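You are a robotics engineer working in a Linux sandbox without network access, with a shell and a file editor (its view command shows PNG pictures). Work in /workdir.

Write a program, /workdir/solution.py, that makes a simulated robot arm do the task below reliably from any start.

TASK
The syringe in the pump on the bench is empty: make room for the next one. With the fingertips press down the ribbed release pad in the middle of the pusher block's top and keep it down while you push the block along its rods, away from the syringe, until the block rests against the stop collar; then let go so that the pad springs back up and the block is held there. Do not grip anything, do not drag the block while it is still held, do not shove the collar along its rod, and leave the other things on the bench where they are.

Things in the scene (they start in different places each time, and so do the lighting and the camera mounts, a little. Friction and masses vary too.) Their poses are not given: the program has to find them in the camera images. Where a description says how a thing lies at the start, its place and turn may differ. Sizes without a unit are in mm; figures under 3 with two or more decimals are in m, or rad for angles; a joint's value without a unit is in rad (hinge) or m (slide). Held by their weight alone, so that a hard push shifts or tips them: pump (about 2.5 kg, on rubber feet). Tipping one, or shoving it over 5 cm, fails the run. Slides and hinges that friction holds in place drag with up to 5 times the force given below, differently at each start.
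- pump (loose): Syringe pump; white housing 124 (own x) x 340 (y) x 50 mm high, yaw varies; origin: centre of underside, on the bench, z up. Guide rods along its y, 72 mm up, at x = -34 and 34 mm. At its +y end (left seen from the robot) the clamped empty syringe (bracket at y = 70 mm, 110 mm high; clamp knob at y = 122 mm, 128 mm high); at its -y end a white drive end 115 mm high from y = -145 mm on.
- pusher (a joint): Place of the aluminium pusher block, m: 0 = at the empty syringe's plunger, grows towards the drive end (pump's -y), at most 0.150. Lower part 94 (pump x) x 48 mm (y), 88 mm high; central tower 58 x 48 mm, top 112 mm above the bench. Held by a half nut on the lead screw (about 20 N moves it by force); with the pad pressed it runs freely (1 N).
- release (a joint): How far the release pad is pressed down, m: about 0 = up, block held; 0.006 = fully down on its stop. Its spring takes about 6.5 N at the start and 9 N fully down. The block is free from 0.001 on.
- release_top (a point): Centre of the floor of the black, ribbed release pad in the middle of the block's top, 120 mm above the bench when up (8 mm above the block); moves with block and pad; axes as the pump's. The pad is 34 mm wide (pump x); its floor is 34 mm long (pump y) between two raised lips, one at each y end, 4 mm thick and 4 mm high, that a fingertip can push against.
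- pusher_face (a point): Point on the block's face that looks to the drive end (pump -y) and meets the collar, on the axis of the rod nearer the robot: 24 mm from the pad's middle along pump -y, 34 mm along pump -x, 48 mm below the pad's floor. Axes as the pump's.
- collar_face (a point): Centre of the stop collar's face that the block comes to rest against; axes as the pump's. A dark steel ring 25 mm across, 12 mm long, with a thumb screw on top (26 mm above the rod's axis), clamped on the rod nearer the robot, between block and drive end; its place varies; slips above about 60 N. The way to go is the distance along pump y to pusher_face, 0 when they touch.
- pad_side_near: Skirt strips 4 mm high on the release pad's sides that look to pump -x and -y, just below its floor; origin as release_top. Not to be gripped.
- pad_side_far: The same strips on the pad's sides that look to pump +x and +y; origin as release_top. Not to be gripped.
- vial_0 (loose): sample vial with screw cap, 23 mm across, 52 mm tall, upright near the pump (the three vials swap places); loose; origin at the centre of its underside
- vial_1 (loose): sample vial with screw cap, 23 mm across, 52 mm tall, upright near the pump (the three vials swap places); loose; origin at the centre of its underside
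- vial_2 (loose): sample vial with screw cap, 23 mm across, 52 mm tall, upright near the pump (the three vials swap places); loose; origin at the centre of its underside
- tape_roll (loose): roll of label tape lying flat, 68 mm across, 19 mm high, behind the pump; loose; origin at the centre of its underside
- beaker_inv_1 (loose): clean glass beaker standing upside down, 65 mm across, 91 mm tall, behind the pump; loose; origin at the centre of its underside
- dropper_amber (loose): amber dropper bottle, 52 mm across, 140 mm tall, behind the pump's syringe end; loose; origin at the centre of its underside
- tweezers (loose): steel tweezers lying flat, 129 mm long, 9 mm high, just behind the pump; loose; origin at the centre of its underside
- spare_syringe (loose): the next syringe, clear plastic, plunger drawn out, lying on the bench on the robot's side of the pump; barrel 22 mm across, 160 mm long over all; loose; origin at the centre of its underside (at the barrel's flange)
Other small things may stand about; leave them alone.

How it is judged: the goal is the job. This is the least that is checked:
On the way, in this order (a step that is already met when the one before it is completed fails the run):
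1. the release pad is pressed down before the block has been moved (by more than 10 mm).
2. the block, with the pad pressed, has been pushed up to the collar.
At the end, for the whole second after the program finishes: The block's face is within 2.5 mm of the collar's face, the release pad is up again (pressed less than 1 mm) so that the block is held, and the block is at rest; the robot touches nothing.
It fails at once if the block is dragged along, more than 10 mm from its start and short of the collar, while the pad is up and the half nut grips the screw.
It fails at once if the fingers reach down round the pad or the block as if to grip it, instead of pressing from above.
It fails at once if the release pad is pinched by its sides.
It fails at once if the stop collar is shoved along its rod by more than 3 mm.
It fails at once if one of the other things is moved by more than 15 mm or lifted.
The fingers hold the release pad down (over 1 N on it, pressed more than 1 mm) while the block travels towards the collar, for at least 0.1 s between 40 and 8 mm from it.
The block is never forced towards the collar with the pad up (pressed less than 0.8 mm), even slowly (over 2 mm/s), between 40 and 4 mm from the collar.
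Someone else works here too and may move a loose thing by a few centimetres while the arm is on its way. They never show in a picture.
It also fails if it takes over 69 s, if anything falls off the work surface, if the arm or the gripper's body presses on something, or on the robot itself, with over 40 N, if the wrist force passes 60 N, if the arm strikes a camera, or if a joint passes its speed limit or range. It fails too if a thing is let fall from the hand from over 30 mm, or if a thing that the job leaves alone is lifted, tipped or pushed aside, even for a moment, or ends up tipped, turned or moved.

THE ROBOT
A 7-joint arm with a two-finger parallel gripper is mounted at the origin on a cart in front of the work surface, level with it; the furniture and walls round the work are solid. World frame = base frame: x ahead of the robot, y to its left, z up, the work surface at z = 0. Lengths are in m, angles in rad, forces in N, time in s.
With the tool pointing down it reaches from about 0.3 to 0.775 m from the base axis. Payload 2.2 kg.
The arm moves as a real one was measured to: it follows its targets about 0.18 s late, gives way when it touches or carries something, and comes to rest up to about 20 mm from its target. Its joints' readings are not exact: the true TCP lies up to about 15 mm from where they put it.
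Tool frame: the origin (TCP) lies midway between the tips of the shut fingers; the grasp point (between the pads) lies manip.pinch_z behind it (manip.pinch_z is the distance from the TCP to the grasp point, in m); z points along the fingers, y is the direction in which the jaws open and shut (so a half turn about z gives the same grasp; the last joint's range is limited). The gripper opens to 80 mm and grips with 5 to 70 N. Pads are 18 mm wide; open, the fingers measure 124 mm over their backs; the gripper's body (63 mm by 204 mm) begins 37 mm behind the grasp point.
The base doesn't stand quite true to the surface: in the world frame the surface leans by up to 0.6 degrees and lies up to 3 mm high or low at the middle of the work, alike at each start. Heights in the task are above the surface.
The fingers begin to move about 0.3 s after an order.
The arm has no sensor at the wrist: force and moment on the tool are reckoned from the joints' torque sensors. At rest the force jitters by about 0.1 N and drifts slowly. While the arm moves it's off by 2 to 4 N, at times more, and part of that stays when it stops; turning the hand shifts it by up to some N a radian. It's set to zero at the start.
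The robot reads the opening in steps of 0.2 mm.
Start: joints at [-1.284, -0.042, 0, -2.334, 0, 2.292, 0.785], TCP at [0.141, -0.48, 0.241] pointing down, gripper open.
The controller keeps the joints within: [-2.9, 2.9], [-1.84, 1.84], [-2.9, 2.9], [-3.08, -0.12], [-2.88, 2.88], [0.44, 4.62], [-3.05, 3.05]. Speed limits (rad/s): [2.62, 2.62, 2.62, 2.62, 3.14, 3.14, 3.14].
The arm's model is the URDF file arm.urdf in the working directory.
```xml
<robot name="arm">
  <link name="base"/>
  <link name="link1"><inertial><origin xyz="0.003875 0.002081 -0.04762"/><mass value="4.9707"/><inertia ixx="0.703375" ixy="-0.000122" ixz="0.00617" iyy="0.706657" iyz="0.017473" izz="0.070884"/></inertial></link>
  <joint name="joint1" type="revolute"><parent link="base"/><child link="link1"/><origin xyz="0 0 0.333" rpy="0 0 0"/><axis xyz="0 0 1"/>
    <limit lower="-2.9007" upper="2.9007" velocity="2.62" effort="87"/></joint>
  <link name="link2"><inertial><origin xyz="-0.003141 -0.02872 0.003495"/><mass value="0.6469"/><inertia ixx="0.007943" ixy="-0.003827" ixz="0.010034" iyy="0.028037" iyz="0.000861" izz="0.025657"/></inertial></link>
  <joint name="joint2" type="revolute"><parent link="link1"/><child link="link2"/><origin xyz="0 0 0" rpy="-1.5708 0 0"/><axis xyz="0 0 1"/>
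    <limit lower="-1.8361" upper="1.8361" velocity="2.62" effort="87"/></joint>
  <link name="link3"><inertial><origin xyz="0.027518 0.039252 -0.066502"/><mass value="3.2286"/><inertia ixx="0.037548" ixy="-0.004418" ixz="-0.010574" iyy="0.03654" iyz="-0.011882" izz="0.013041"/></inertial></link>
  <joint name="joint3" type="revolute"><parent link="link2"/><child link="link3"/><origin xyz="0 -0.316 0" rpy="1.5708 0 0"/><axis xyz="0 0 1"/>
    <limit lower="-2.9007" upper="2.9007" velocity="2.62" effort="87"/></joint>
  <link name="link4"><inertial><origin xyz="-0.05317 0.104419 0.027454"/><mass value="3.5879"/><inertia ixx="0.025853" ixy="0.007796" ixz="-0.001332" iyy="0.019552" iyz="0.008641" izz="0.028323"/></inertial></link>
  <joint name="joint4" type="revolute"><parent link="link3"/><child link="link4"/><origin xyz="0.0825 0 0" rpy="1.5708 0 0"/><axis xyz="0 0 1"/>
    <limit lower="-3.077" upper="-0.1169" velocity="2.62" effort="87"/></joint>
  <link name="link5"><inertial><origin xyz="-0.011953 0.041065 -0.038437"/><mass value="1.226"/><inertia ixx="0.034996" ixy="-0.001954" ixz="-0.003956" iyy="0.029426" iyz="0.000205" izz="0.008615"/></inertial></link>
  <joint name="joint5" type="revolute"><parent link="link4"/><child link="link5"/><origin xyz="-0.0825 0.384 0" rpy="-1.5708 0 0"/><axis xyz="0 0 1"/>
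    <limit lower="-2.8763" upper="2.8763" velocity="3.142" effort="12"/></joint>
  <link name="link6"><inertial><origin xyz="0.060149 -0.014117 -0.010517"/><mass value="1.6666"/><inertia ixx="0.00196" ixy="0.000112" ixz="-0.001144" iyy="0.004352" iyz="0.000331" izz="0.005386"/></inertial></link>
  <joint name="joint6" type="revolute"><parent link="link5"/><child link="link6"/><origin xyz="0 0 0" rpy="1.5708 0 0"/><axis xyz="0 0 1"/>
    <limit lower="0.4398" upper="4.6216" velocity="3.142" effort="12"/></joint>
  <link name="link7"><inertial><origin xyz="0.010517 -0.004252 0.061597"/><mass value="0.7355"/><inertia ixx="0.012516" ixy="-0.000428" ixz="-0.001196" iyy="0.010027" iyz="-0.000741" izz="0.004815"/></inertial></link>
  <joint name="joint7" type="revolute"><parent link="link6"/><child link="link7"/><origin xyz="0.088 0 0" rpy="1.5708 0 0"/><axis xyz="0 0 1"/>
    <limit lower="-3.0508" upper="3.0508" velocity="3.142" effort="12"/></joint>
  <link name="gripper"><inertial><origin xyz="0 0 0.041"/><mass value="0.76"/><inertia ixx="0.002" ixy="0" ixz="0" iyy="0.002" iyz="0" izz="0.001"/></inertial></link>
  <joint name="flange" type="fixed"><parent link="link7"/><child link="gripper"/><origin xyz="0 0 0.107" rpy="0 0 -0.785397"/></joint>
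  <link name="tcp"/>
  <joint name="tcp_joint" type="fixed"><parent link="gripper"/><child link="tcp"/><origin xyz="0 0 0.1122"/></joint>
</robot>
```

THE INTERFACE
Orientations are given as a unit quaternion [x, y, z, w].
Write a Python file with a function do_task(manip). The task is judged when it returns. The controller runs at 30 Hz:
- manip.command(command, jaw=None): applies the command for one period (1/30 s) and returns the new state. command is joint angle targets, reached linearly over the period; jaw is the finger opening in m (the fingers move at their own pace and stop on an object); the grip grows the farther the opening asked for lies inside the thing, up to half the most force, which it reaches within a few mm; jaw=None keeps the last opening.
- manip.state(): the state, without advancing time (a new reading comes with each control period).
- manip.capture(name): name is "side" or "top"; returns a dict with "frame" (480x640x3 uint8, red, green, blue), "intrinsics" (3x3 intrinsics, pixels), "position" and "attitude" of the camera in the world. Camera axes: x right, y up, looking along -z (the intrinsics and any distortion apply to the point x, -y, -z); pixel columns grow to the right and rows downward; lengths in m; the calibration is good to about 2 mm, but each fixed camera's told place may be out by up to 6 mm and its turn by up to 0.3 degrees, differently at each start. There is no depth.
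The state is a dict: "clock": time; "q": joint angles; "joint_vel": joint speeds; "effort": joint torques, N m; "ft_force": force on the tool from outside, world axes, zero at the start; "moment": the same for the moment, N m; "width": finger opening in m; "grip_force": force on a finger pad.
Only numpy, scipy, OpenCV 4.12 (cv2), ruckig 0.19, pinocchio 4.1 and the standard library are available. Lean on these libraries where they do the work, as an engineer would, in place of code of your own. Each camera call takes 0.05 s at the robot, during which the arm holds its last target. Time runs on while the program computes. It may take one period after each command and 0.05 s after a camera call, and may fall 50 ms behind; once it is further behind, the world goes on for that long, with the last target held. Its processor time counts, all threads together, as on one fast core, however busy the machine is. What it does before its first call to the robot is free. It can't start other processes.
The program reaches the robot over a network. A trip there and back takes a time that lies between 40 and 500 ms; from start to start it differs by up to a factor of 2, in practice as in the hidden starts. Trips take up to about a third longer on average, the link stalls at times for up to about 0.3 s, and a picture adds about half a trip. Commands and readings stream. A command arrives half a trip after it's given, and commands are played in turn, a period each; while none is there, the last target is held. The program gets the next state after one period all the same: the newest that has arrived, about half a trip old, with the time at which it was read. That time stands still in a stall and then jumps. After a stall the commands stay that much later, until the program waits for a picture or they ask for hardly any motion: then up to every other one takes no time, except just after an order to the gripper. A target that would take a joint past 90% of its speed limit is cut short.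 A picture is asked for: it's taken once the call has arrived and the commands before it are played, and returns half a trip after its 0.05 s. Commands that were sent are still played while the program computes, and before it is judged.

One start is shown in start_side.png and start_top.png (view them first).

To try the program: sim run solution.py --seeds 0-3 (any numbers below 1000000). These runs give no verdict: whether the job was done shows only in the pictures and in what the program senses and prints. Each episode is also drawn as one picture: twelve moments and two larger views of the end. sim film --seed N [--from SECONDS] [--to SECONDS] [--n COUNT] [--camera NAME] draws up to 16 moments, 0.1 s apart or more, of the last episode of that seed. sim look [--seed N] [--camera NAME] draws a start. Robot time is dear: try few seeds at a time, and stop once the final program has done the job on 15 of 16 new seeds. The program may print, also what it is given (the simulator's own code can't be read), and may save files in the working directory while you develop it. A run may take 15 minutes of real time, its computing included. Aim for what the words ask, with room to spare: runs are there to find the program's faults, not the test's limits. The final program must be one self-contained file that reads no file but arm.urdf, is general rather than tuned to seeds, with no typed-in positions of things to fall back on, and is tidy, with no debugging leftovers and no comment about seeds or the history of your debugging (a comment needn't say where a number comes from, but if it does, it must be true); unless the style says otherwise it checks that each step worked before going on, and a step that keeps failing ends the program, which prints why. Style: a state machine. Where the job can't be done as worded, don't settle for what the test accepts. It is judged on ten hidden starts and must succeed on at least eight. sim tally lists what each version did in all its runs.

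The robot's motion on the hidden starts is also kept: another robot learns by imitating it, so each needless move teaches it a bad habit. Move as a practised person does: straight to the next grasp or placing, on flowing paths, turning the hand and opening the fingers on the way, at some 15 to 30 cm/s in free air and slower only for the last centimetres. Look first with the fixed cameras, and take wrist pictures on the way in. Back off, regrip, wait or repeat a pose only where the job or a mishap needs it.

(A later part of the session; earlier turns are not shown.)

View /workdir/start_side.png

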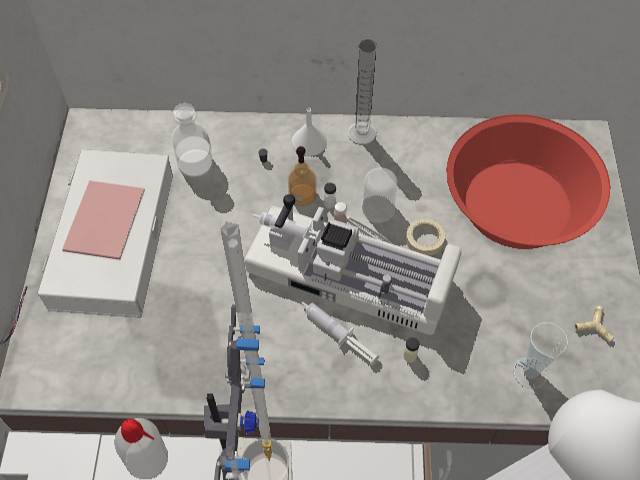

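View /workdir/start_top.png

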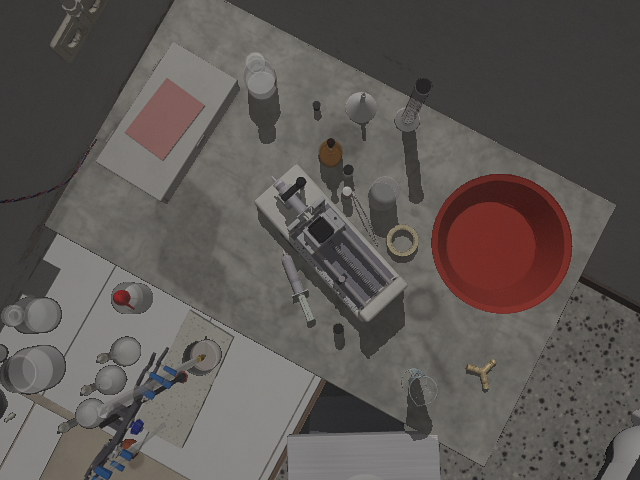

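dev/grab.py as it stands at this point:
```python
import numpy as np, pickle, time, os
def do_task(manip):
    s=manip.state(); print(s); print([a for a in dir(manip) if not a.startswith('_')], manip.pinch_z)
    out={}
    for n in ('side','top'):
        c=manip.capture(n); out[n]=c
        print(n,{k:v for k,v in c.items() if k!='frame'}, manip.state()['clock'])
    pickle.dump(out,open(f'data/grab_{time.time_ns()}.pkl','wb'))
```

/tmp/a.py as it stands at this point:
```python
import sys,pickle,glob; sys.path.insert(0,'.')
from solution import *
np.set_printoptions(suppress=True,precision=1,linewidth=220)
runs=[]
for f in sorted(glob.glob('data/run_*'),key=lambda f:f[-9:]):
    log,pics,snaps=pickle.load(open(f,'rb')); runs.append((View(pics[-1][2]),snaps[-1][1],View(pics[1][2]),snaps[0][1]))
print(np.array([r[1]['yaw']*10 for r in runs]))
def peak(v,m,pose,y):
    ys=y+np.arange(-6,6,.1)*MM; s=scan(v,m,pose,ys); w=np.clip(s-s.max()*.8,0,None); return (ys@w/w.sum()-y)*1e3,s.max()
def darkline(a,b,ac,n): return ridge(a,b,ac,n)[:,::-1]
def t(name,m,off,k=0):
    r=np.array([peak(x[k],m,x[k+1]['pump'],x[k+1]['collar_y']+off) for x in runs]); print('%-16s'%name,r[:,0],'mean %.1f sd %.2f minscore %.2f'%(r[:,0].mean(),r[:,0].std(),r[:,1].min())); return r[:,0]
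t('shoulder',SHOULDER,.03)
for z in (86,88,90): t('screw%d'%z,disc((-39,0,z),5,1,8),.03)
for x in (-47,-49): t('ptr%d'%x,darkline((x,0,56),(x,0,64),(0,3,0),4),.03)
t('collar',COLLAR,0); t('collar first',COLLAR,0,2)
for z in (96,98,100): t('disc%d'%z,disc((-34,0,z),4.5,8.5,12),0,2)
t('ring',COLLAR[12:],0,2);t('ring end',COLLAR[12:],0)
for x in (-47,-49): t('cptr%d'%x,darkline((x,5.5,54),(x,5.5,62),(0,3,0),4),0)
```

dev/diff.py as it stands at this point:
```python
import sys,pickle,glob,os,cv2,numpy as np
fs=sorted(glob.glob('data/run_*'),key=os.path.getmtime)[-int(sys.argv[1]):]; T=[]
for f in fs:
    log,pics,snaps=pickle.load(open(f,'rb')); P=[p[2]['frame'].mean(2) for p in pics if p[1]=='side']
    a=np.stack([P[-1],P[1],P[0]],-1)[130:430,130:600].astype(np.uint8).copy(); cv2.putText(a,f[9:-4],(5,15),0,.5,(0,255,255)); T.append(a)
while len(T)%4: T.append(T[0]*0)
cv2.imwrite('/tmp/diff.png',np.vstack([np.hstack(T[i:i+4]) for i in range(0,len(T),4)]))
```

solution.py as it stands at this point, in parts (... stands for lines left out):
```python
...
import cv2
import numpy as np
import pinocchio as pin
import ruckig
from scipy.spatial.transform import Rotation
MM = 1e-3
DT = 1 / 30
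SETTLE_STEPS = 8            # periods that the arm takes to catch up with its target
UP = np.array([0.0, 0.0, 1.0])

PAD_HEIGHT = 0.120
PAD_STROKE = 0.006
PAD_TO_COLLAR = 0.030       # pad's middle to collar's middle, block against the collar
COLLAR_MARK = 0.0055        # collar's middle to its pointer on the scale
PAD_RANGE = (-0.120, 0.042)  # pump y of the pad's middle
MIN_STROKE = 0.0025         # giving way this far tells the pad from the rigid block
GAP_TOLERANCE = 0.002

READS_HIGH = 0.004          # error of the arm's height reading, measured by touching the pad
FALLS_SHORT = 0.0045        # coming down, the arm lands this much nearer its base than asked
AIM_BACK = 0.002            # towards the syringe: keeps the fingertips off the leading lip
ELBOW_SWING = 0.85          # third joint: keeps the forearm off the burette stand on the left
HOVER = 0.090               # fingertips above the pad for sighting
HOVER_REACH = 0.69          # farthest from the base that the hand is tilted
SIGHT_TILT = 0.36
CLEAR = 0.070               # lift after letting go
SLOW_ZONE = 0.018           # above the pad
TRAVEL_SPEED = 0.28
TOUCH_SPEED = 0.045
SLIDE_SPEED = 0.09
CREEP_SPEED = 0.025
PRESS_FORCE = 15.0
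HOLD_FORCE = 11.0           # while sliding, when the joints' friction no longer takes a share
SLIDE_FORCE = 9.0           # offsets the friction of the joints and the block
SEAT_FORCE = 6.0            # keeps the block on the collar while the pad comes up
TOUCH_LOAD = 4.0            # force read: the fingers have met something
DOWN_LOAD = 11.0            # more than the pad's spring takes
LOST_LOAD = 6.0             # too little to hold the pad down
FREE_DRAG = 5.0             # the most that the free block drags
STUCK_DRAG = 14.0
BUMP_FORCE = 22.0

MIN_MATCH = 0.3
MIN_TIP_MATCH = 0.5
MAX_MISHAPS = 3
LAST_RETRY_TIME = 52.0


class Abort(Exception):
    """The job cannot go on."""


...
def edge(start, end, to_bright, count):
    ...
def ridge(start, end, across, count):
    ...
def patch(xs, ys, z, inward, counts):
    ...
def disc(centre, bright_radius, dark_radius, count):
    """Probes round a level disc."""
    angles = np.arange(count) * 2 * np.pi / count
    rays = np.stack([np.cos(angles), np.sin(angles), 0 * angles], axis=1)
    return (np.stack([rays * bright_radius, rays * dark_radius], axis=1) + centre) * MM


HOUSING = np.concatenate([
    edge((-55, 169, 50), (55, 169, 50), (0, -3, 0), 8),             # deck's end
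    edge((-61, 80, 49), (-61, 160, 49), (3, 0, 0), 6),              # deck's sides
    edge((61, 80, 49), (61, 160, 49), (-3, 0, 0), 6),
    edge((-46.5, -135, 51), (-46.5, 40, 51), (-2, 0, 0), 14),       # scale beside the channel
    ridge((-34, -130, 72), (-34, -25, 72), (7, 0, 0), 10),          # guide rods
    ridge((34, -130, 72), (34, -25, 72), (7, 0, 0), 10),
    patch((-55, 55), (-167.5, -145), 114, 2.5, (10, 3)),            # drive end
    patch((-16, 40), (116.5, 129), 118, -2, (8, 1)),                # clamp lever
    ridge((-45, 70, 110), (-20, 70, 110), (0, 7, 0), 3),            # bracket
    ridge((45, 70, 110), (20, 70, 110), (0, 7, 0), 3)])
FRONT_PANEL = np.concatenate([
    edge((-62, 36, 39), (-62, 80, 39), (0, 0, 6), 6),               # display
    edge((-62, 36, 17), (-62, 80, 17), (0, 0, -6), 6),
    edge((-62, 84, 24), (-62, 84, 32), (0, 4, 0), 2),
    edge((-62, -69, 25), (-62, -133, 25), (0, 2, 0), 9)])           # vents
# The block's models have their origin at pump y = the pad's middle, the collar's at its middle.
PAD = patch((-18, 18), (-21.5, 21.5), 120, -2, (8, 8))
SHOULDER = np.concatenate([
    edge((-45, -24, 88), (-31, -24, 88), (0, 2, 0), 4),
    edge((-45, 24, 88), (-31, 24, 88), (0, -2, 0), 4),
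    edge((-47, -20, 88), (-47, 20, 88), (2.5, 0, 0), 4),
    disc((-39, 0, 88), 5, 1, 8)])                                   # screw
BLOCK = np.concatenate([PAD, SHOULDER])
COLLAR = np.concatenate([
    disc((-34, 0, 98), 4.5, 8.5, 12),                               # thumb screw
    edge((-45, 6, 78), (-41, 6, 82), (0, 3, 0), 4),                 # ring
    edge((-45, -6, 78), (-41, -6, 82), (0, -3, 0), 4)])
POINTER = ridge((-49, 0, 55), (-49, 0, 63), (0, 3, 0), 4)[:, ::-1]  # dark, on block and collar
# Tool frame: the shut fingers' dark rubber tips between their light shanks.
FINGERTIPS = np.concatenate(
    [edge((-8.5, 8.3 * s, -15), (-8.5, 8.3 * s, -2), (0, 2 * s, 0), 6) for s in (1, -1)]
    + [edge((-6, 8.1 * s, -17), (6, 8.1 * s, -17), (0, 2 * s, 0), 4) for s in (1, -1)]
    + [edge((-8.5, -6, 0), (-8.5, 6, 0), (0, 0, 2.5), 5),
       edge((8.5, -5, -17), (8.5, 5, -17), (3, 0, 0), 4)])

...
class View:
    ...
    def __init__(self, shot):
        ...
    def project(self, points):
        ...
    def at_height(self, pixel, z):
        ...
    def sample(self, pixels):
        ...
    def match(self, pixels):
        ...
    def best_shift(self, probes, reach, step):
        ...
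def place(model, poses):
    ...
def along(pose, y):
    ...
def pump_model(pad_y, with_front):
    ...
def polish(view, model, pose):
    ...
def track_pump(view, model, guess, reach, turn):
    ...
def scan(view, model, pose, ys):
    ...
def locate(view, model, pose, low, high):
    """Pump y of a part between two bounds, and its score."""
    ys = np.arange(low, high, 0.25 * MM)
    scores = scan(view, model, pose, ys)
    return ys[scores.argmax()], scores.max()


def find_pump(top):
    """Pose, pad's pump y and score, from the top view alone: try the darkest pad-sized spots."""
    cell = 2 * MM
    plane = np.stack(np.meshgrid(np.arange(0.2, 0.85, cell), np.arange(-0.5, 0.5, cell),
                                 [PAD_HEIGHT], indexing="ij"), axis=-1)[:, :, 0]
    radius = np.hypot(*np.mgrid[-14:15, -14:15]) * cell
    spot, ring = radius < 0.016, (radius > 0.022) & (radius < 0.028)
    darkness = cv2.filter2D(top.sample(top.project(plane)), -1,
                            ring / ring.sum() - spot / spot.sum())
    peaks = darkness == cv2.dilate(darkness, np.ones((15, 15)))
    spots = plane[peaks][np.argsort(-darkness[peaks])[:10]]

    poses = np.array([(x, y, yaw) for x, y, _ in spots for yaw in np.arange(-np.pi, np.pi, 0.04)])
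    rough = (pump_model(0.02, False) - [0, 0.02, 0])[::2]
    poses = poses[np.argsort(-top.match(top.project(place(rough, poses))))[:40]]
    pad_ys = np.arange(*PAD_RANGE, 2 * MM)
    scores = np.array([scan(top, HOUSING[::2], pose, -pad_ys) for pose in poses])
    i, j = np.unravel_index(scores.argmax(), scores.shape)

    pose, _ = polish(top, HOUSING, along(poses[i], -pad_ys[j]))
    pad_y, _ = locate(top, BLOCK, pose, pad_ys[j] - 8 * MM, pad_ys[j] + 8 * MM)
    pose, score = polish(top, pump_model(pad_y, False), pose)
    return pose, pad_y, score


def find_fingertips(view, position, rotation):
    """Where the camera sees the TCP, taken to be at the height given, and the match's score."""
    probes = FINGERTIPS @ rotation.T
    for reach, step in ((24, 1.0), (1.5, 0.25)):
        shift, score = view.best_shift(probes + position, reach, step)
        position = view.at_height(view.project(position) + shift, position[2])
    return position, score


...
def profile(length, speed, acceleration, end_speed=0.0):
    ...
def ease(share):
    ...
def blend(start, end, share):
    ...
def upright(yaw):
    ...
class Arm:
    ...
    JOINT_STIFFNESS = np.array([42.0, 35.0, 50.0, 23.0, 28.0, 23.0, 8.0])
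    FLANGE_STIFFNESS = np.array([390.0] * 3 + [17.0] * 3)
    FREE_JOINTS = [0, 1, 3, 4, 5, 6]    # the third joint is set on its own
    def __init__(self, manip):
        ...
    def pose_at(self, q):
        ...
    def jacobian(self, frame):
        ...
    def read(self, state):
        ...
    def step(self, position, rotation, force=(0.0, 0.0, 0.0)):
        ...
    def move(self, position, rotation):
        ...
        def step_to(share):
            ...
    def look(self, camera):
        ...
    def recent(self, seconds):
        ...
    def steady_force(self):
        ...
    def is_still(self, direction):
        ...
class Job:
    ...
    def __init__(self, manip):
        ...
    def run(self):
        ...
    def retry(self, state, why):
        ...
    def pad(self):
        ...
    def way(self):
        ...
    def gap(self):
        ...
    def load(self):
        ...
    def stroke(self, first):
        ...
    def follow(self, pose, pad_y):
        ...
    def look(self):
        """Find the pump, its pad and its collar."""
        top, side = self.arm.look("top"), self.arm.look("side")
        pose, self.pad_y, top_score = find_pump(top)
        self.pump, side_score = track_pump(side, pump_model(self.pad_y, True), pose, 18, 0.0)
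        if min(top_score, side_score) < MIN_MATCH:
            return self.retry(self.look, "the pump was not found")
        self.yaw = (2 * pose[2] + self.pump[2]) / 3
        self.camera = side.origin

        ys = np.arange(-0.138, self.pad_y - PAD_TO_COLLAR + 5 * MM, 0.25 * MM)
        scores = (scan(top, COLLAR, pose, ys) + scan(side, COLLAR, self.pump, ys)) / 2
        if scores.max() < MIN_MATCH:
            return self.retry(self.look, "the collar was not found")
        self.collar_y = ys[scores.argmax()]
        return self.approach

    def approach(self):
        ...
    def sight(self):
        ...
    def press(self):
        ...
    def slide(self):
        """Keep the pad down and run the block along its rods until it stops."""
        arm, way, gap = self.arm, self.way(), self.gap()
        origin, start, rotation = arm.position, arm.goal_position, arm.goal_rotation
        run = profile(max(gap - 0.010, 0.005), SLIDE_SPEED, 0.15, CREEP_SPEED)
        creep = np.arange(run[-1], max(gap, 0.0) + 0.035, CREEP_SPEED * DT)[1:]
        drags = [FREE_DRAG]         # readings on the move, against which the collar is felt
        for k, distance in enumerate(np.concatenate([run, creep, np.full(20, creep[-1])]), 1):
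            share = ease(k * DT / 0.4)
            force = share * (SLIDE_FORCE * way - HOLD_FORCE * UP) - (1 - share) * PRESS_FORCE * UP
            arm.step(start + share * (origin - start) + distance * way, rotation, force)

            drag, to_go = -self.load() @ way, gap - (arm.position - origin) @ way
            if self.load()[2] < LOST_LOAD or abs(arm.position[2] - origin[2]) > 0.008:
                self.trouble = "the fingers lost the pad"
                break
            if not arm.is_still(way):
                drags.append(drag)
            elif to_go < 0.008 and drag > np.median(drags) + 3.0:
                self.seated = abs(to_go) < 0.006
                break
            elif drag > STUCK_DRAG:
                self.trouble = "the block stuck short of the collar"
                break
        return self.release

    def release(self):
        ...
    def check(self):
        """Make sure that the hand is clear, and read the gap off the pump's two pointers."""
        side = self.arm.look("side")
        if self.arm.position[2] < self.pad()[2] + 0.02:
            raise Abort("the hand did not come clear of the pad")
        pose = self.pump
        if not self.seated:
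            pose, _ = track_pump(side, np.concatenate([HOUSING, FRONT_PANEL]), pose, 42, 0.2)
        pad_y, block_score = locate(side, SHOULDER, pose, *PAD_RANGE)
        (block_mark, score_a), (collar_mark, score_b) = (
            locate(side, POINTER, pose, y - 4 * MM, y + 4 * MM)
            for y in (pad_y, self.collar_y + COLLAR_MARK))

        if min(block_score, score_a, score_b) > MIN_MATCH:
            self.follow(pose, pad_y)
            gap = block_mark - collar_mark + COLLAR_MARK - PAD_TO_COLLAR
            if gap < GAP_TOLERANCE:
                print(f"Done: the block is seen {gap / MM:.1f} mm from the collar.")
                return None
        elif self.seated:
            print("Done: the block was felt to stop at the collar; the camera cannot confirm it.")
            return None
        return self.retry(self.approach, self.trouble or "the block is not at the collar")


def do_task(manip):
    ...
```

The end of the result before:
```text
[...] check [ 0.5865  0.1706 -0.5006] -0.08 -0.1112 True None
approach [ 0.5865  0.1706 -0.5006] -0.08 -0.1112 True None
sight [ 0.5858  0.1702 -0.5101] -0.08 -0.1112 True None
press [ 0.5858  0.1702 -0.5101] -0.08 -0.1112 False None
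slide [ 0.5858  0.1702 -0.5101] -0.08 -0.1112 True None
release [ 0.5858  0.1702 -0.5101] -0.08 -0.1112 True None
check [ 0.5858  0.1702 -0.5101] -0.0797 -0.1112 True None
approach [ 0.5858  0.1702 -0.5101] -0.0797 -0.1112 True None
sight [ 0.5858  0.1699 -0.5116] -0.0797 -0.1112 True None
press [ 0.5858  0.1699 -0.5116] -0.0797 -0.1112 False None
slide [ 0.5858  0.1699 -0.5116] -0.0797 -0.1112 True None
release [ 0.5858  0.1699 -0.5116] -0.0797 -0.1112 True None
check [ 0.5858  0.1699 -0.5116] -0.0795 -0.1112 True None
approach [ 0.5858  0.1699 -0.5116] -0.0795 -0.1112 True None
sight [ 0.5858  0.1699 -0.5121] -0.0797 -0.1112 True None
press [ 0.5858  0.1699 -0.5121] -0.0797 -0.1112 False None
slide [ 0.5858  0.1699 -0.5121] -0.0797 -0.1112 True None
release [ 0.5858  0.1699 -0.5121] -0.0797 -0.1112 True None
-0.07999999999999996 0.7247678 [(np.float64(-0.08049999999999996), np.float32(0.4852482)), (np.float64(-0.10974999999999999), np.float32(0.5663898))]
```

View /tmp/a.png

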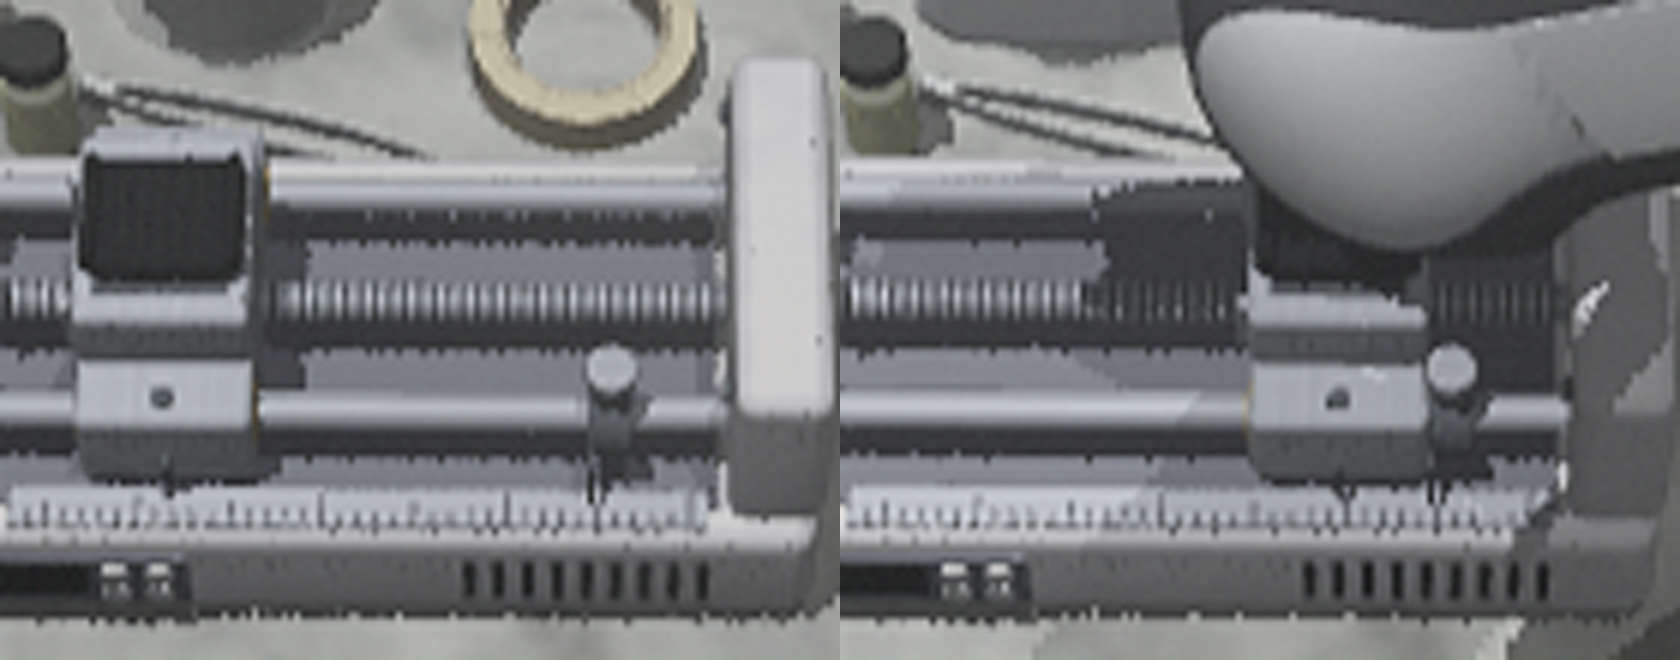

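```bash
cd /workdir; python - <<'E'
s=open('solution.py').read()
def rep(a,b):
    global s
    assert s.count(a)==1,a
    s=s.replace(a,b)
rep("COLLAR_MARK = 0.0055        # collar's middle to its pointer on the scale\n","")
rep("GAP_TOLERANCE = 0.002\n","GAP_IF_FELT = 0.0035        # the most gap that the camera may show, given its own error,\nGAP_IF_UNFELT = 0.001       # with and without the fingers having felt the collar\n")
rep("POINTER = ridge((-49, 0, 55), (-49, 0, 63), (0, 3, 0), 4)[:, ::-1]  # dark, on block and collar\n","")
rep("self.seated = abs(to_go) < 0.006","self.seated = to_go > -0.012    # the fingertips may slip as far as the lip")
rep("and read the gap off the pump's two pointers.","and that the block is seen at the collar.")
i=s.index("        pad_y, block_score = locate(side, SHOULDER"); j=s.index("        elif self.seated:")
s=s[:i]+'''        pad_y, score = locate(side, SHOULDER, pose, *PAD_RANGE)
        if score > MIN_SHOULDER_MATCH:
            self.follow(pose, pad_y)
            if self.gap() < (GAP_IF_FELT if self.seated else GAP_IF_UNFELT):
                print(f"Done: the block is seen {self.gap() / MM:.1f} mm from the collar.")
                return None
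'''+s[j:]
rep("MIN_TIP_MATCH = 0.5\n","MIN_TIP_MATCH = 0.5\nMIN_SHOULDER_MATCH = 0.5\n")
open('solution.py','w').write(s)
import sys,pickle,glob; sys.path.insert(0,'.')
from solution import *
o=[]
for f in glob.glob('data/run_*')+glob.glob('data/old/*'):
    log,pics,snaps=pickle.load(open(f,'rb')); j=[d for n,d in snaps if n=='release'][-1]; side=View(pics[-1][2])
    ys=np.arange(*PAD_RANGE,.00025); sc=scan(side,SHOULDER,j['pump'],ys); y=ys[sc.argmax()]
    o.append([(y-j['collar_y']-.03)*1e3,sc.max(),sc[abs(ys-y)>.005].max()])
np.set_printoptions(suppress=True,precision=2,linewidth=200); print(np.array(o).T)
E
```

```text
[[ 1.75  0.75  1.25 -0.25  0.25  0.25  1.25 -0.5   0.25  4.    1.25  0.    1.75 -1.5   0.5   0.75  1.   -0.5   1.    0.25  0.5   0.    1.    0.75  0.25]
 [ 0.73  0.65  0.72  0.74  0.85  0.7   0.82  0.69  0.79  0.71  0.69  0.73  0.62  0.79  0.79  0.74  0.77  0.67  0.78  0.84  0.58  0.72  0.61  0.61  0.57]
 [ 0.49  0.29  0.44  0.22  0.42  0.34  0.42  0.32  0.4   0.29  0.35  0.43  0.33  0.35  0.49  0.37  0.59  0.56  0.39  0.43  0.34  0.55  0.24  0.26  0.41]]
```

```bash
cd /workdir; python - <<'E'
import sys,pickle,glob; sys.path.insert(0,'.')
from solution import *
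for f in glob.glob('data/run_*')+glob.glob('data/old/*'):
    log,pics,snaps=pickle.load(open(f,'rb')); j=[d for n,d in snaps if n=='release'][-1]; side=View(pics[-1][2]); l=snaps[0][1]
    y,_=locate(side,SHOULDER,j['pump'],*PAD_RANGE); y0,_=locate(side,SHOULDER,l['pump'],*PAD_RANGE); c,cs=locate(side,COLLAR,j['pump'],j['collar_y']-.005,j['collar_y']+.005)
    print(f[-16:-4],'gap %.1f  firstpose %.1f  rescan %.1f (%.2f)'%((y-j['collar_y']-.03)*1e3,(y0-j['collar_y']-.03)*1e3,(y-c-.03)*1e3,cs),[((d['pump']-l['pump'])*1e3).round(1).tolist() for n,d in snaps if n=='sight'])
E
```

```text
0.586_-0.513 gap 1.8  firstpose 1.3  rescan 0.5 (0.68) [[-0.0, 0.0, -0.5], [-0.7, -0.4, -10.0], [-0.7, -0.7, -11.5], [-0.7, -0.7, -12.0]]
0.579_-0.575 gap 0.8  firstpose 0.5  rescan 1.3 (0.50) [[0.0, 0.0, 3.0]]
0.543_-0.975 gap 1.3  firstpose 1.3  rescan 1.0 (0.63) [[-0.1, -0.6, -6.5]]
0.534_-0.864 gap -0.2  firstpose -0.2  rescan 1.5 (0.45) [[0.0, -0.2, -3.0]]
0.533_-0.475 gap 0.3  firstpose 0.3  rescan 0.8 (0.64) [[0.2, -0.2, -1.5]]
0.532_-0.414 gap 0.3  firstpose 0.0  rescan 0.0 (0.64) [[-0.2, -0.3, -1.5]]
0.589_-0.905 gap 1.3  firstpose 1.0  rescan 1.5 (0.80) [[0.0, -0.5, -3.0]]
0.481_-0.286 gap -0.5  firstpose -0.7  rescan 1.8 (0.50) [[0.0, -0.3, -3.0]]
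0.512_-0.746 gap 0.3  firstpose 0.3  rescan 0.0 (0.73) [[0.0, 0.0, -1.5]]
0.654_-0.957 gap 4.0  firstpose 3.8  rescan 2.5 (0.48) [[0.2, 0.1, -0.5], [-0.3, 0.1, -0.5]]
0.579_-1.020 gap 1.3  firstpose 1.3  rescan 1.3 (0.64) [[0.0, -0.0, 0.0]]
0.482_-0.263 gap 0.0  firstpose 0.0  rescan 0.8 (0.16) [[-0.1, 0.2, 2.0]]
0.560_-0.974 gap 1.8  firstpose 2.0  rescan 1.3 (0.61) [[0.2, -0.3, -1.5], [0.2, -0.5, -4.0]]
0.565_-0.338 gap -1.5  firstpose 0.0  rescan 0.8 (0.79) [[1.0, 1.1, -1.5]]
0.535_-0.984 gap 0.5  firstpose 0.5  rescan 0.5 (0.64) [[-0.0, -0.0, -1.5]]
0.663_-1.006 gap 0.8  firstpose 1.0  rescan 0.3 (0.77) [[0.2, -0.3, -1.5]]
0.628_-0.903 gap 1.0  firstpose 1.0  rescan 0.8 (0.75) [[0.0, 0.0, -0.0]]
0.522_-0.356 gap -0.5  firstpose -0.5  rescan 0.8 (0.71) [[-0.2, 0.3, 5.0]]
0.556_-1.038 gap 1.0  firstpose 1.0  rescan 1.5 (0.62) [[-0.2, 0.5, 3.0]]
0.533_-0.820 gap 0.3  firstpose 0.3  rescan 0.8 (0.72) [[0.2, -0.2, -1.5]]
0.574_-0.923 gap 0.5  firstpose 0.5  rescan 1.0 (0.43) [[0.0, 0.0, 1.5]]
0.552_-0.493 gap 0.0  firstpose 17.5  rescan 0.5 (0.85) [[25.1, 29.7, -132.0]]
0.605_-0.838 gap 1.0  firstpose 1.3  rescan 1.5 (0.59) [[0.2, -0.0, -1.5]]
0.597_-0.522 gap 0.8  firstpose 0.5  rescan 0.3 (0.60) [[0.1, -0.1, -0.5], [-0.4, -0.1, -5.0]]
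0.624_-0.416 gap 0.3  firstpose 0.0  rescan 0.0 (0.50) [[-0.2, -0.3, -1.5]]
```

```bash
cd /workdir; python - <<'E'
import sys,pickle,glob; sys.path.insert(0,'.')
from solution import *
log,pics,snaps=pickle.load(open('data/old/run_0.654_-0.957.pkl','rb')); j=snaps[0][1]; pose=j['pump']
t=View(pics[0][2]); pt,py,_=find_pump(t); s=View(pics[1][2])
print(j['pad_y'],j['collar_y'],locate(t,COLLAR,pt,-.138,-.03),locate(s,COLLAR,pose,-.138,-.03),locate(s,SHOULDER,pose,*PAD_RANGE),locate(s,PAD,pose,*PAD_RANGE))
T=[]
for c in (pics[1][2],pics[-1][2]):
    v=View(c); u=v.project(np.array([*along(pose,j['collar_y']+.02)[:2],.07])).astype(int); o=u-[55,25]
    z=cv2.resize(c['frame'][o[1]:o[1]+70,o[0]:o[0]+85,::-1],None,fx=10,fy=10,interpolation=cv2.INTER_CUBIC)
    for m,y in ((COLLAR,j['collar_y']),(SHOULDER,locate(v,SHOULDER,pose,*PAD_RANGE)[0])):
        for p in (v.project(place(m,along(pose,y))[0].mean(1))-o+.5)*10: cv2.circle(z,tuple(map(int,p)),2,(0,255,0),-1)
    T.append(z)
cv2.imwrite('/tmp/a.png',np.hstack(T))
E
```

View /tmp/a.png

```text
0.010000000000000127 -0.121 (np.float64(-0.1215), np.float32(0.71983594)) (np.float64(-0.119), np.float32(0.53725946)) (np.float64(0.011750000000000121), np.float32(0.7760623)) (np.float64(0.01050000000000012), np.float32(0.9606695))
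```

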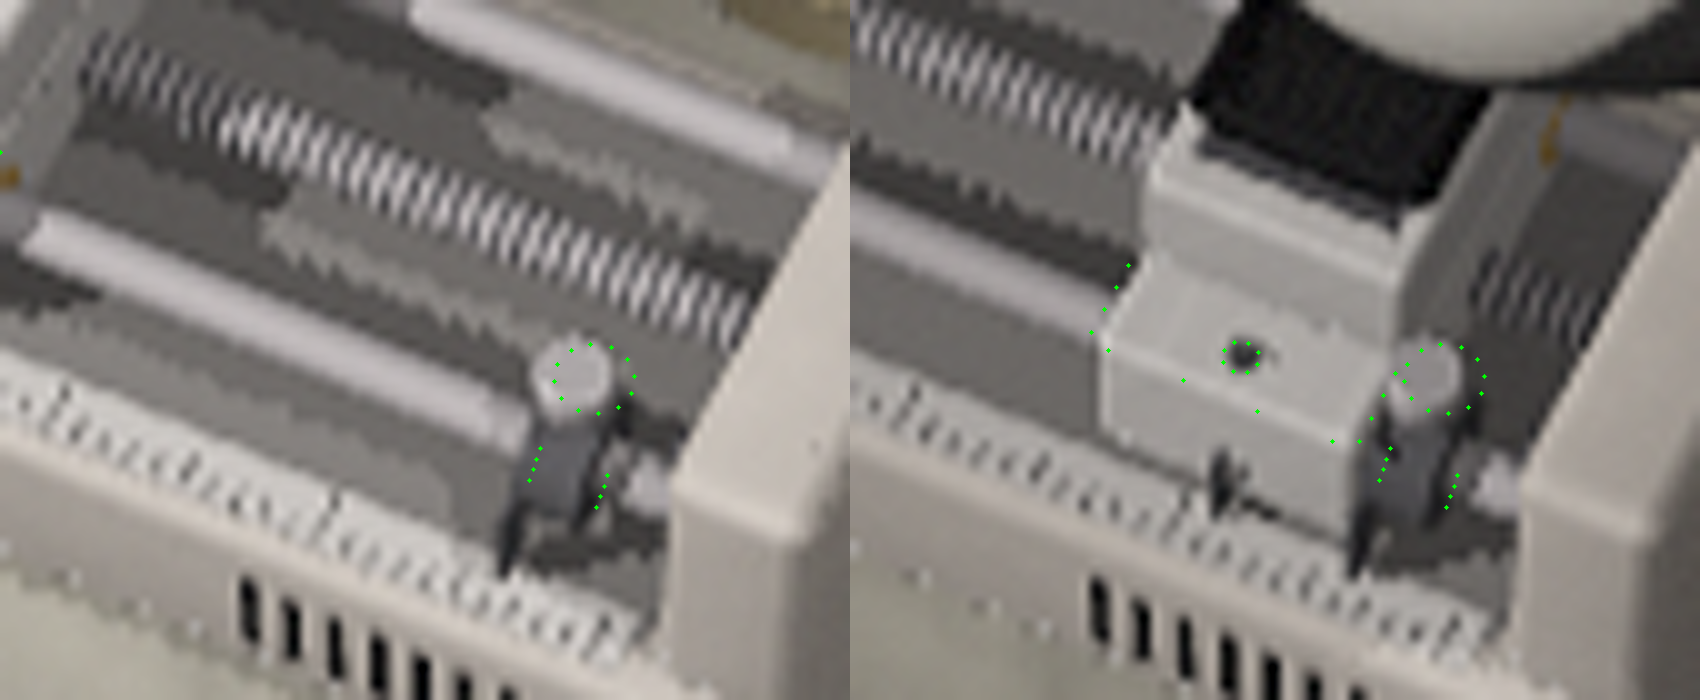

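```bash
cd /workdir; python - <<'E'
s=open('solution.py').read()
def rep(a,b):
    global s
    assert s.count(a)==1,a
    s=s.replace(a,b)
rep("""COLLAR = np.concatenate([
    disc((-34, 0, 98), 4.5, 8.5, 12),                               # thumb screw
""","""THUMB_SCREW = disc((-34, 0, 98), 4.5, 8.5, 12)
COLLAR = np.concatenate([
    THUMB_SCREW,
""")
rep("""        self.collar_y = ys[scores.argmax()]
""","""        # Gaps are judged in the side view, so that view has the last word on the collar.
        y = ys[scores.argmax()]
        self.collar_y, _ = locate(side, THUMB_SCREW, self.pump, y - 4 * MM, y + 4 * MM)
""")
open('solution.py','w').write(s)
import sys,pickle,glob; sys.path.insert(0,'.')
from solution import *
o=[]
for f in glob.glob('data/run_*')+glob.glob('data/old/*'):
    log,pics,snaps=pickle.load(open(f,'rb')); j=[d for n,d in snaps if n=='release'][-1]; side=View(pics[-1][2]); l=snaps[0][1]
    if '0.552_-0.493' in f: continue
    y,_=locate(side,SHOULDER,j['pump'],*PAD_RANGE); c,cs=locate(View(pics[1][2]),THUMB_SCREW,l['pump'],l['collar_y']-.004,l['collar_y']+.004)
    o.append([(y-c-.03)*1e3,cs,(c-l['collar_y'])*1e3])
np.set_printoptions(suppress=True,precision=2,linewidth=200); print(np.array(o).T)
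E
```

```text
[[ 0.75  0.5   0.25  0.   -0.25 -0.25  0.5  -0.5  -0.5   0.25  0.25 -0.5   0.5  -0.75  0.   -1.    0.    0.    0.25  0.5   0.5   0.    0.25 -0.5 ]
 [ 0.86  0.8   0.74  0.85  0.84  0.83  0.91  0.85  0.87  0.77  0.77  0.83  0.9   0.82  0.85  0.93  0.9   0.74  0.75  0.89  0.79  0.9   0.9   0.48]
 [ 1.    0.25  1.   -0.25  0.5   0.5   0.75  0.    0.75  3.75  1.    0.5   1.25 -0.75  0.5   1.75  1.   -0.5   0.75 -0.25  0.    1.    0.5   0.75]]
```

```bash
cd /workdir; sed -i 's/^GAP_IF_FELT = 0.0035        # the most gap that the camera may show, given its own error,/GAP_IF_FELT = 0.0025        # the widest gap that the camera may show at the end,/; s/^GAP_IF_UNFELT = 0.001       #/GAP_IF_UNFELT = 0.0015      #/' solution.py; grep -n GAP_IF solution.py; awk 'length>100' solution.py; python - <<'E'
import pickle,glob,sys; sys.path.insert(0,'.')
from solution import *
d=pickle.load(open(sorted(glob.glob('data/grab*'))[4],'rb')); o=[]
for s in range(100,180):
    t,v=[View({**d[n],'frame':cv2.imread(f'data/look/{n}_{s}.png')[:,:,::-1]}) for n in('top','side')]
    pose,py,sc=find_pump(t); ps,ss=track_pump(v,pump_model(py,True),pose,50,.1)
    ys=np.arange(-.138,py-.025,.00025); a,b=scan(t,COLLAR,pose,ys),scan(v,COLLAR,ps,ys); c=(a+b)/2; y=ys[c.argmax()]
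    y2,s2=locate(v,THUMB_SCREW,ps,y-.004,y+.004)
    o.append([s,sc,ss,c.max(),c.max()-c[abs(ys-y)>.008].max(),(y2-y)*1e3,s2,(locate(v,BLOCK,ps,*PAD_RANGE)[0]-py)*1e3])
o=np.array(o); np.set_printoptions(suppress=True,precision=2,linewidth=200); print(o.min(0),o.max(0),sep='\n')
E
sim run solution.py --seeds 2000-2007 | grep -v -e printed -e drawn
```

```text
25:GAP_IF_FELT = 0.0025        # the widest gap that the camera may show at the end,
26:GAP_IF_UNFELT = 0.0015      # with and without the fingers having felt the collar
563:            if self.gap() < (GAP_IF_FELT if self.seated else GAP_IF_UNFELT):
[100.     0.47   0.41   0.38   0.04  -4.     0.23  -2.  ]
[179.     0.82   0.72   0.89   0.69   2.     0.94   2.25]
seed 2000: ran (12.58 s, 0.19 s of it while the program computed)
  peaks (forces smoothed over 0.04 s; joint_speed as a share of its limit): {'wrist_N': 22.81, 'joint_speed': 0.29}
    Done: the block is seen 0.0 mm from the collar.
seed 2001: ran (12.67 s, 0.2 s of it while the program computed)
  peaks (forces smoothed over 0.04 s; joint_speed as a share of its limit): {'wrist_N': 22.36, 'joint_speed': 0.3}
    Done: the block is seen 0.0 mm from the collar.
seed 2002: ran (13.21 s, 0.19 s of it while the program computed)
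  peaks (forces smoothed over 0.04 s; joint_speed as a share of its limit): {'wrist_N': 22.31, 'joint_speed': 0.26}
    Done: the block is seen 1.0 mm from the collar.
seed 2003: ran (13.07 s, 0.2 s of it while the program computed)
  peaks (forces smoothed over 0.04 s; joint_speed as a share of its limit): {'wrist_N': 22.95, 'joint_speed': 0.27}
    Done: the block is seen -0.7 mm from the collar.
seed 2004: ran (13.1 s, 0.18 s of it while the program computed)
  peaks (forces smoothed over 0.04 s; joint_speed as a share of its limit): {'wrist_N': 21.38, 'joint_speed': 0.3}
    Done: the block is seen 0.0 mm from the collar.
seed 2005: ran (13.68 s, 0.2 s of it while the program computed)
  peaks (forces smoothed over 0.04 s; joint_speed as a share of its limit): {'wrist_N': 23.65, 'joint_speed': 0.29}
    Done: the block is seen -0.5 mm from the collar.
seed 2006: ran (6.22 s, 0.37 s of it while the program computed)
  peaks (forces smoothed over 0.04 s; joint_speed as a share of its limit): {'wrist_N': 0.05, 'joint_speed': 0.0}
    Trying again: the pump was not found.
    Trying again: the pump was not found.
    Trying again: the pump was not found.
    Stopped: the pump was not found.
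seed 2007: ran (13.51 s, 0.17 s of it while the program computed)
  peaks (forces smoothed over 0.04 s; joint_speed as a share of its limit): {'wrist_N': 22.0, 'joint_speed': 0.34}
    Done: the block is seen -0.5 mm from the collar.
8 run
```

```bash
cd /workdir; sim run dev/grab.py --seeds 2006 >/dev/null; cat > /tmp/a.py <<'E'
import pickle,glob,sys; sys.path.insert(0,'.')
from solution import *
d=pickle.load(open(sorted(glob.glob('data/grab*'))[-1],'rb')); t,v=View(d['top']),View(d['side'])
pose,py,sc=find_pump(t); print(pose,py,sc); ps,ss=track_pump(v,pump_model(py,True),pose,18,0); print(ps,ss,track_pump(v,pump_model(py,True),pose,50,.2))
T=[]
for n,w,p in(('top',t,pose),('side',v,ps)):
    z=cv2.resize(d[n]['frame'][130:410,150:450,::-1],None,fx=3,fy=3,interpolation=cv2.INTER_CUBIC)
    for q in (w.project(place(pump_model(py,False),p)[0].mean(1))-[150,130]+.5)*3: cv2.circle(z,tuple(map(int,q)),1,(0,255,0),-1)
    T.append(z)
cv2.imwrite('/tmp/a.png',np.hstack(T))
E
python /tmp/a.py
```

View /tmp/a.png

```text
[ 0.37408004  0.34888916 -2.14159265] -0.10099999999999998 0.22175728
[ 0.34937582  0.35752551 -2.12059265] 0.13614833 (array([ 0.40930361,  0.2761544 , -2.32659265]), np.float32(0.19670038))
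```

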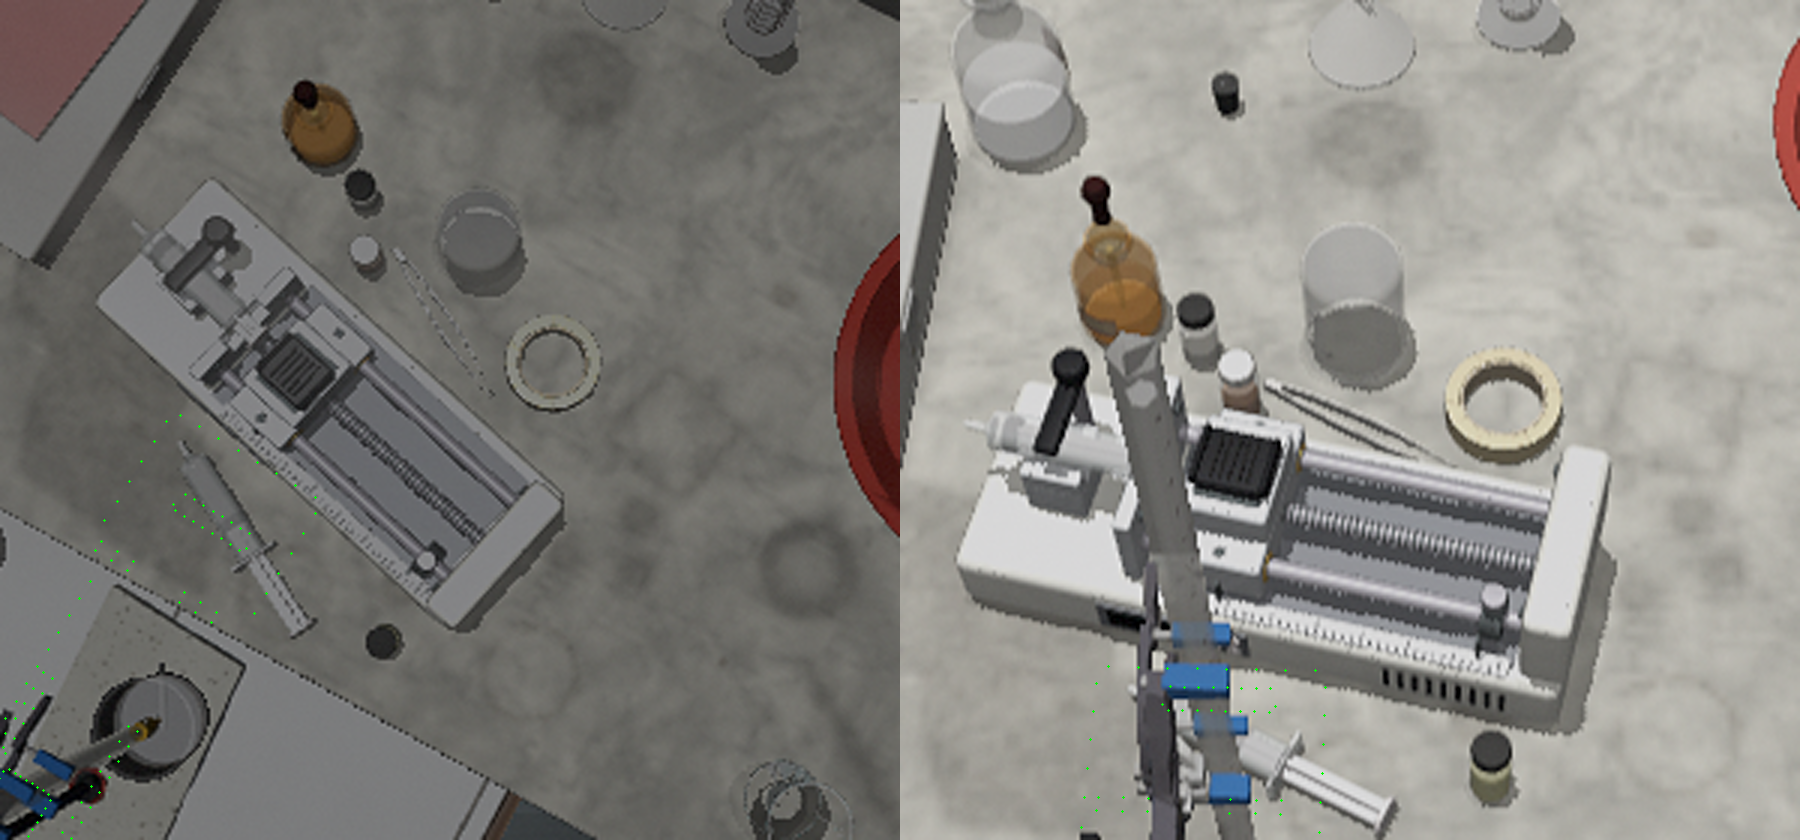

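```bash
cd /workdir; python - <<'E'
s=open('solution.py').read()
def rep(a,b):
    global s
    assert s.count(a)==1,a
    s=s.replace(a,b)
i=s.index("def find_pump(top):"); j=s.index("def find_fingertips")
body=s[i:j].replace("top.","view.").replace("(top,","(view,").replace("def find_pump(top):","def spot_pump(view):")
body=body.replace('"""Pose, pad\'s pump y and score, from the top view alone: try the darkest pad-sized spots."""','"""Likeliest pose and pad\'s pump y in one view, trying its darkest pad-sized spots."""')
body=body.replace("[:10]]","[:20]]").replace("""    pose, score = polish(view, pump_model(pad_y, False), pose)
    return pose, pad_y, score
""","""    return pose, pad_y


def find_pump(top, side):
    \"\"\"Poses in the two views, pad's pump y and score. Glare can hide the pad from either view.\"\"\"
    fits = []
    for guess, pad_y in (spot_pump(top), spot_pump(side)):
        top_pose, top_score = track_pump(top, pump_model(pad_y, False), guess, 18, 0.0)
        side_pose, side_score = track_pump(side, pump_model(pad_y, True), guess, 18, 0.0)
        fits.append((top_pose, side_pose, pad_y, (top_score + side_score) / 2))
    return max(fits, key=lambda fit: fit[-1])
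""")
s=s[:i]+body+s[j:]
rep("""        pose, self.pad_y, top_score = find_pump(top)
        self.pump, side_score = track_pump(side, pump_model(self.pad_y, True), pose, 18, 0.0)
        if min(top_score, side_score) < MIN_MATCH:
""","""        pose, self.pump, self.pad_y, score = find_pump(top, side)
        if score < MIN_MATCH:
""")
rep("creep = np.arange(run[-1], max(gap, 0.0) + 0.035, CREEP_SPEED * DT)[1:]","creep = np.arange(run[-1], self.pad_y - PAD_RANGE[0] + 0.035, CREEP_SPEED * DT)[1:]")
rep("""            self.follow(pose, pad_y)
            if self.gap() <""","""            self.follow(pose, pad_y)
            if self.gap() < -2 * GAP_IF_FELT:
                raise Abort("the block stands beyond where the collar was seen")
            if self.gap() <""")
open('solution.py','w').write(s)
E
awk 'length>100' solution.py
for s in $(seq 180 339); do for c in top side; do f=$(sim look --seed $s --camera $c | sed 's/picture: //'); mv $f data/look/${c}_$s.png; done; done
cat > dev/offline.py <<'E'
import pickle,glob,sys,time,os; sys.path.insert(0,'.')
from solution import *
G=sorted(glob.glob('data/grab*')); d=pickle.load(open(G[4],'rb'))
sift=cv2.SIFT_create(3000,contrastThreshold=.015); bf=cv2.BFMatcher()
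def feats(im,n):
    m=np.full((480,640),255,np.uint8); m[170:400,170:440]=0
    return sift.detectAndCompute(cv2.cvtColor(im,cv2.COLOR_RGB2GRAY),m)
ref={n:feats(d[n]['frame'],n) for n in d}
HF='data/H.pkl'; Hs=pickle.load(open(HF,'rb')) if os.path.exists(HF) else {}
def view(n,s):
    im=np.ascontiguousarray(cv2.imread(f'data/look/{n}_{s}.png')[:,:,::-1])
    if (n,s) not in Hs:
        k,de=feats(im,n); m=[a for a,b in bf.knnMatch(ref[n][1],de,k=2) if a.distance<.8*b.distance]
        Hs[n,s]=cv2.findHomography(np.float32([ref[n][0][a.queryIdx].pt for a in m]),np.float32([k[a.trainIdx].pt for a in m]),cv2.RANSAC,3)[0]
    v=View({**d[n],'frame':im}); v.to_pixel=Hs[n,s]@v.to_pixel; return v
def test(s,t,v):
    t0=time.time(); pose,ps,py,sc=find_pump(t,v); dt=time.time()-t0
    alone=[np.linalg.norm(spot_pump(w)[0][:2]-p[:2])<.006 for w,p in((t,pose),(v,ps))]
    ys=np.arange(-.138,py-.025,.00025); a,b=scan(t,COLLAR,pose,ys),scan(v,COLLAR,ps,ys); c=(a+b)/2; y=ys[c.argmax()]
    y2,s2=locate(v,THUMB_SCREW,ps,y-.004,y+.004)
    return [s,sc,*alone,ps[2]-pose[2],c.max(),c.max()-c[abs(ys-y)>.008].max(),y*1e3,(y2-y)*1e3,s2,(locate(v,BLOCK,ps,*PAD_RANGE)[0]-py)*1e3,dt]
if __name__=='__main__':
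    np.set_printoptions(suppress=True,precision=2,linewidth=200)
    g=pickle.load(open(G[-1],'rb')); print(np.array(test(2006,View(g['top']),View(g['side']))))
    o=np.array([test(s,view('top',s),view('side',s)) for s in range(100,340)]); pickle.dump(Hs,open(HF,'wb'))
    print('seed score topalone sidealone dyaw col margin y dy screw dpad time'); print(o.min(0),o.max(0),o.mean(0),sep='\n')
    for c in (1,5,6,9): print(c,'\n',o[np.argsort(o[:,c])[:4]])
E
python dev/offline.py
```

```text
[2006.      0.65    1.      1.      0.01    0.76    0.51 -125.      0.5     0.85   -0.      0.18]
seed score topalone sidealone dyaw col margin y dy screw dpad time
[ 100.      0.55    1.      0.     -0.01    0.49    0.26 -127.25   -4.      0.33   -1.75    0.18]
[339.     0.79   1.     1.     0.04   0.89   0.76 -66.25   2.     0.95   2.25   0.25]
[219.5    0.67   1.     0.91   0.02   0.75   0.55 -96.09   0.02   0.8    0.47   0.2 ]
1 
 [[ 169.      0.55    1.      1.      0.03    0.82    0.66  -78.75    0.75    0.84    1.25    0.18]
 [ 159.      0.57    1.      1.      0.03    0.71    0.61  -88.75   -0.5     0.62    0.25    0.18]
 [ 275.      0.57    1.      1.      0.02    0.7     0.53 -114.25    0.      0.65   -0.      0.2 ]
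 [ 335.      0.58    1.      0.      0.03    0.63    0.42  -86.      1.25    0.41    1.75    0.2 ]]
5 
 [[ 296.      0.65    1.      1.      0.02    0.49    0.26  -86.25   -1.75    0.76   -1.5     0.2 ]
 [ 135.      0.75    1.      1.      0.      0.56    0.3   -79.5    -0.75    0.72   -1.5     0.18]
 [ 287.      0.66    1.      1.     -0.01    0.56    0.38  -67.5     0.25    0.83   -0.      0.2 ]
 [ 203.      0.69    1.      1.      0.02    0.58    0.35 -116.75   -0.5     0.74   -0.      0.2 ]]
6 
 [[ 296.      0.65    1.      1.      0.02    0.49    0.26  -86.25   -1.75    0.76   -1.5     0.2 ]
 [ 229.      0.66    1.      1.      0.02    0.59    0.3   -69.75   -1.75    0.8    -1.75    0.2 ]
 [ 135.      0.75    1.      1.      0.      0.56    0.3   -79.5    -0.75    0.72   -1.5     0.18]
 [ 277.      0.73    1.      1.      0.      0.62    0.32 -100.75    0.75    0.77    0.25    0.21]]
9 
 [[ 148.      0.61    1.      0.      0.03    0.68    0.66 -122.75    0.25    0.33    1.25    0.18]
 [ 162.      0.64    1.      0.      0.04    0.7     0.44 -102.25    0.      0.4     1.25    0.18]
 [ 335.      0.58    1.      0.      0.03    0.63    0.42  -86.      1.25    0.41    1.75    0.2 ]
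 [ 304.      0.65    1.      0.      0.02    0.65    0.54 -113.     -1.      0.44    0.25    0.22]]
```

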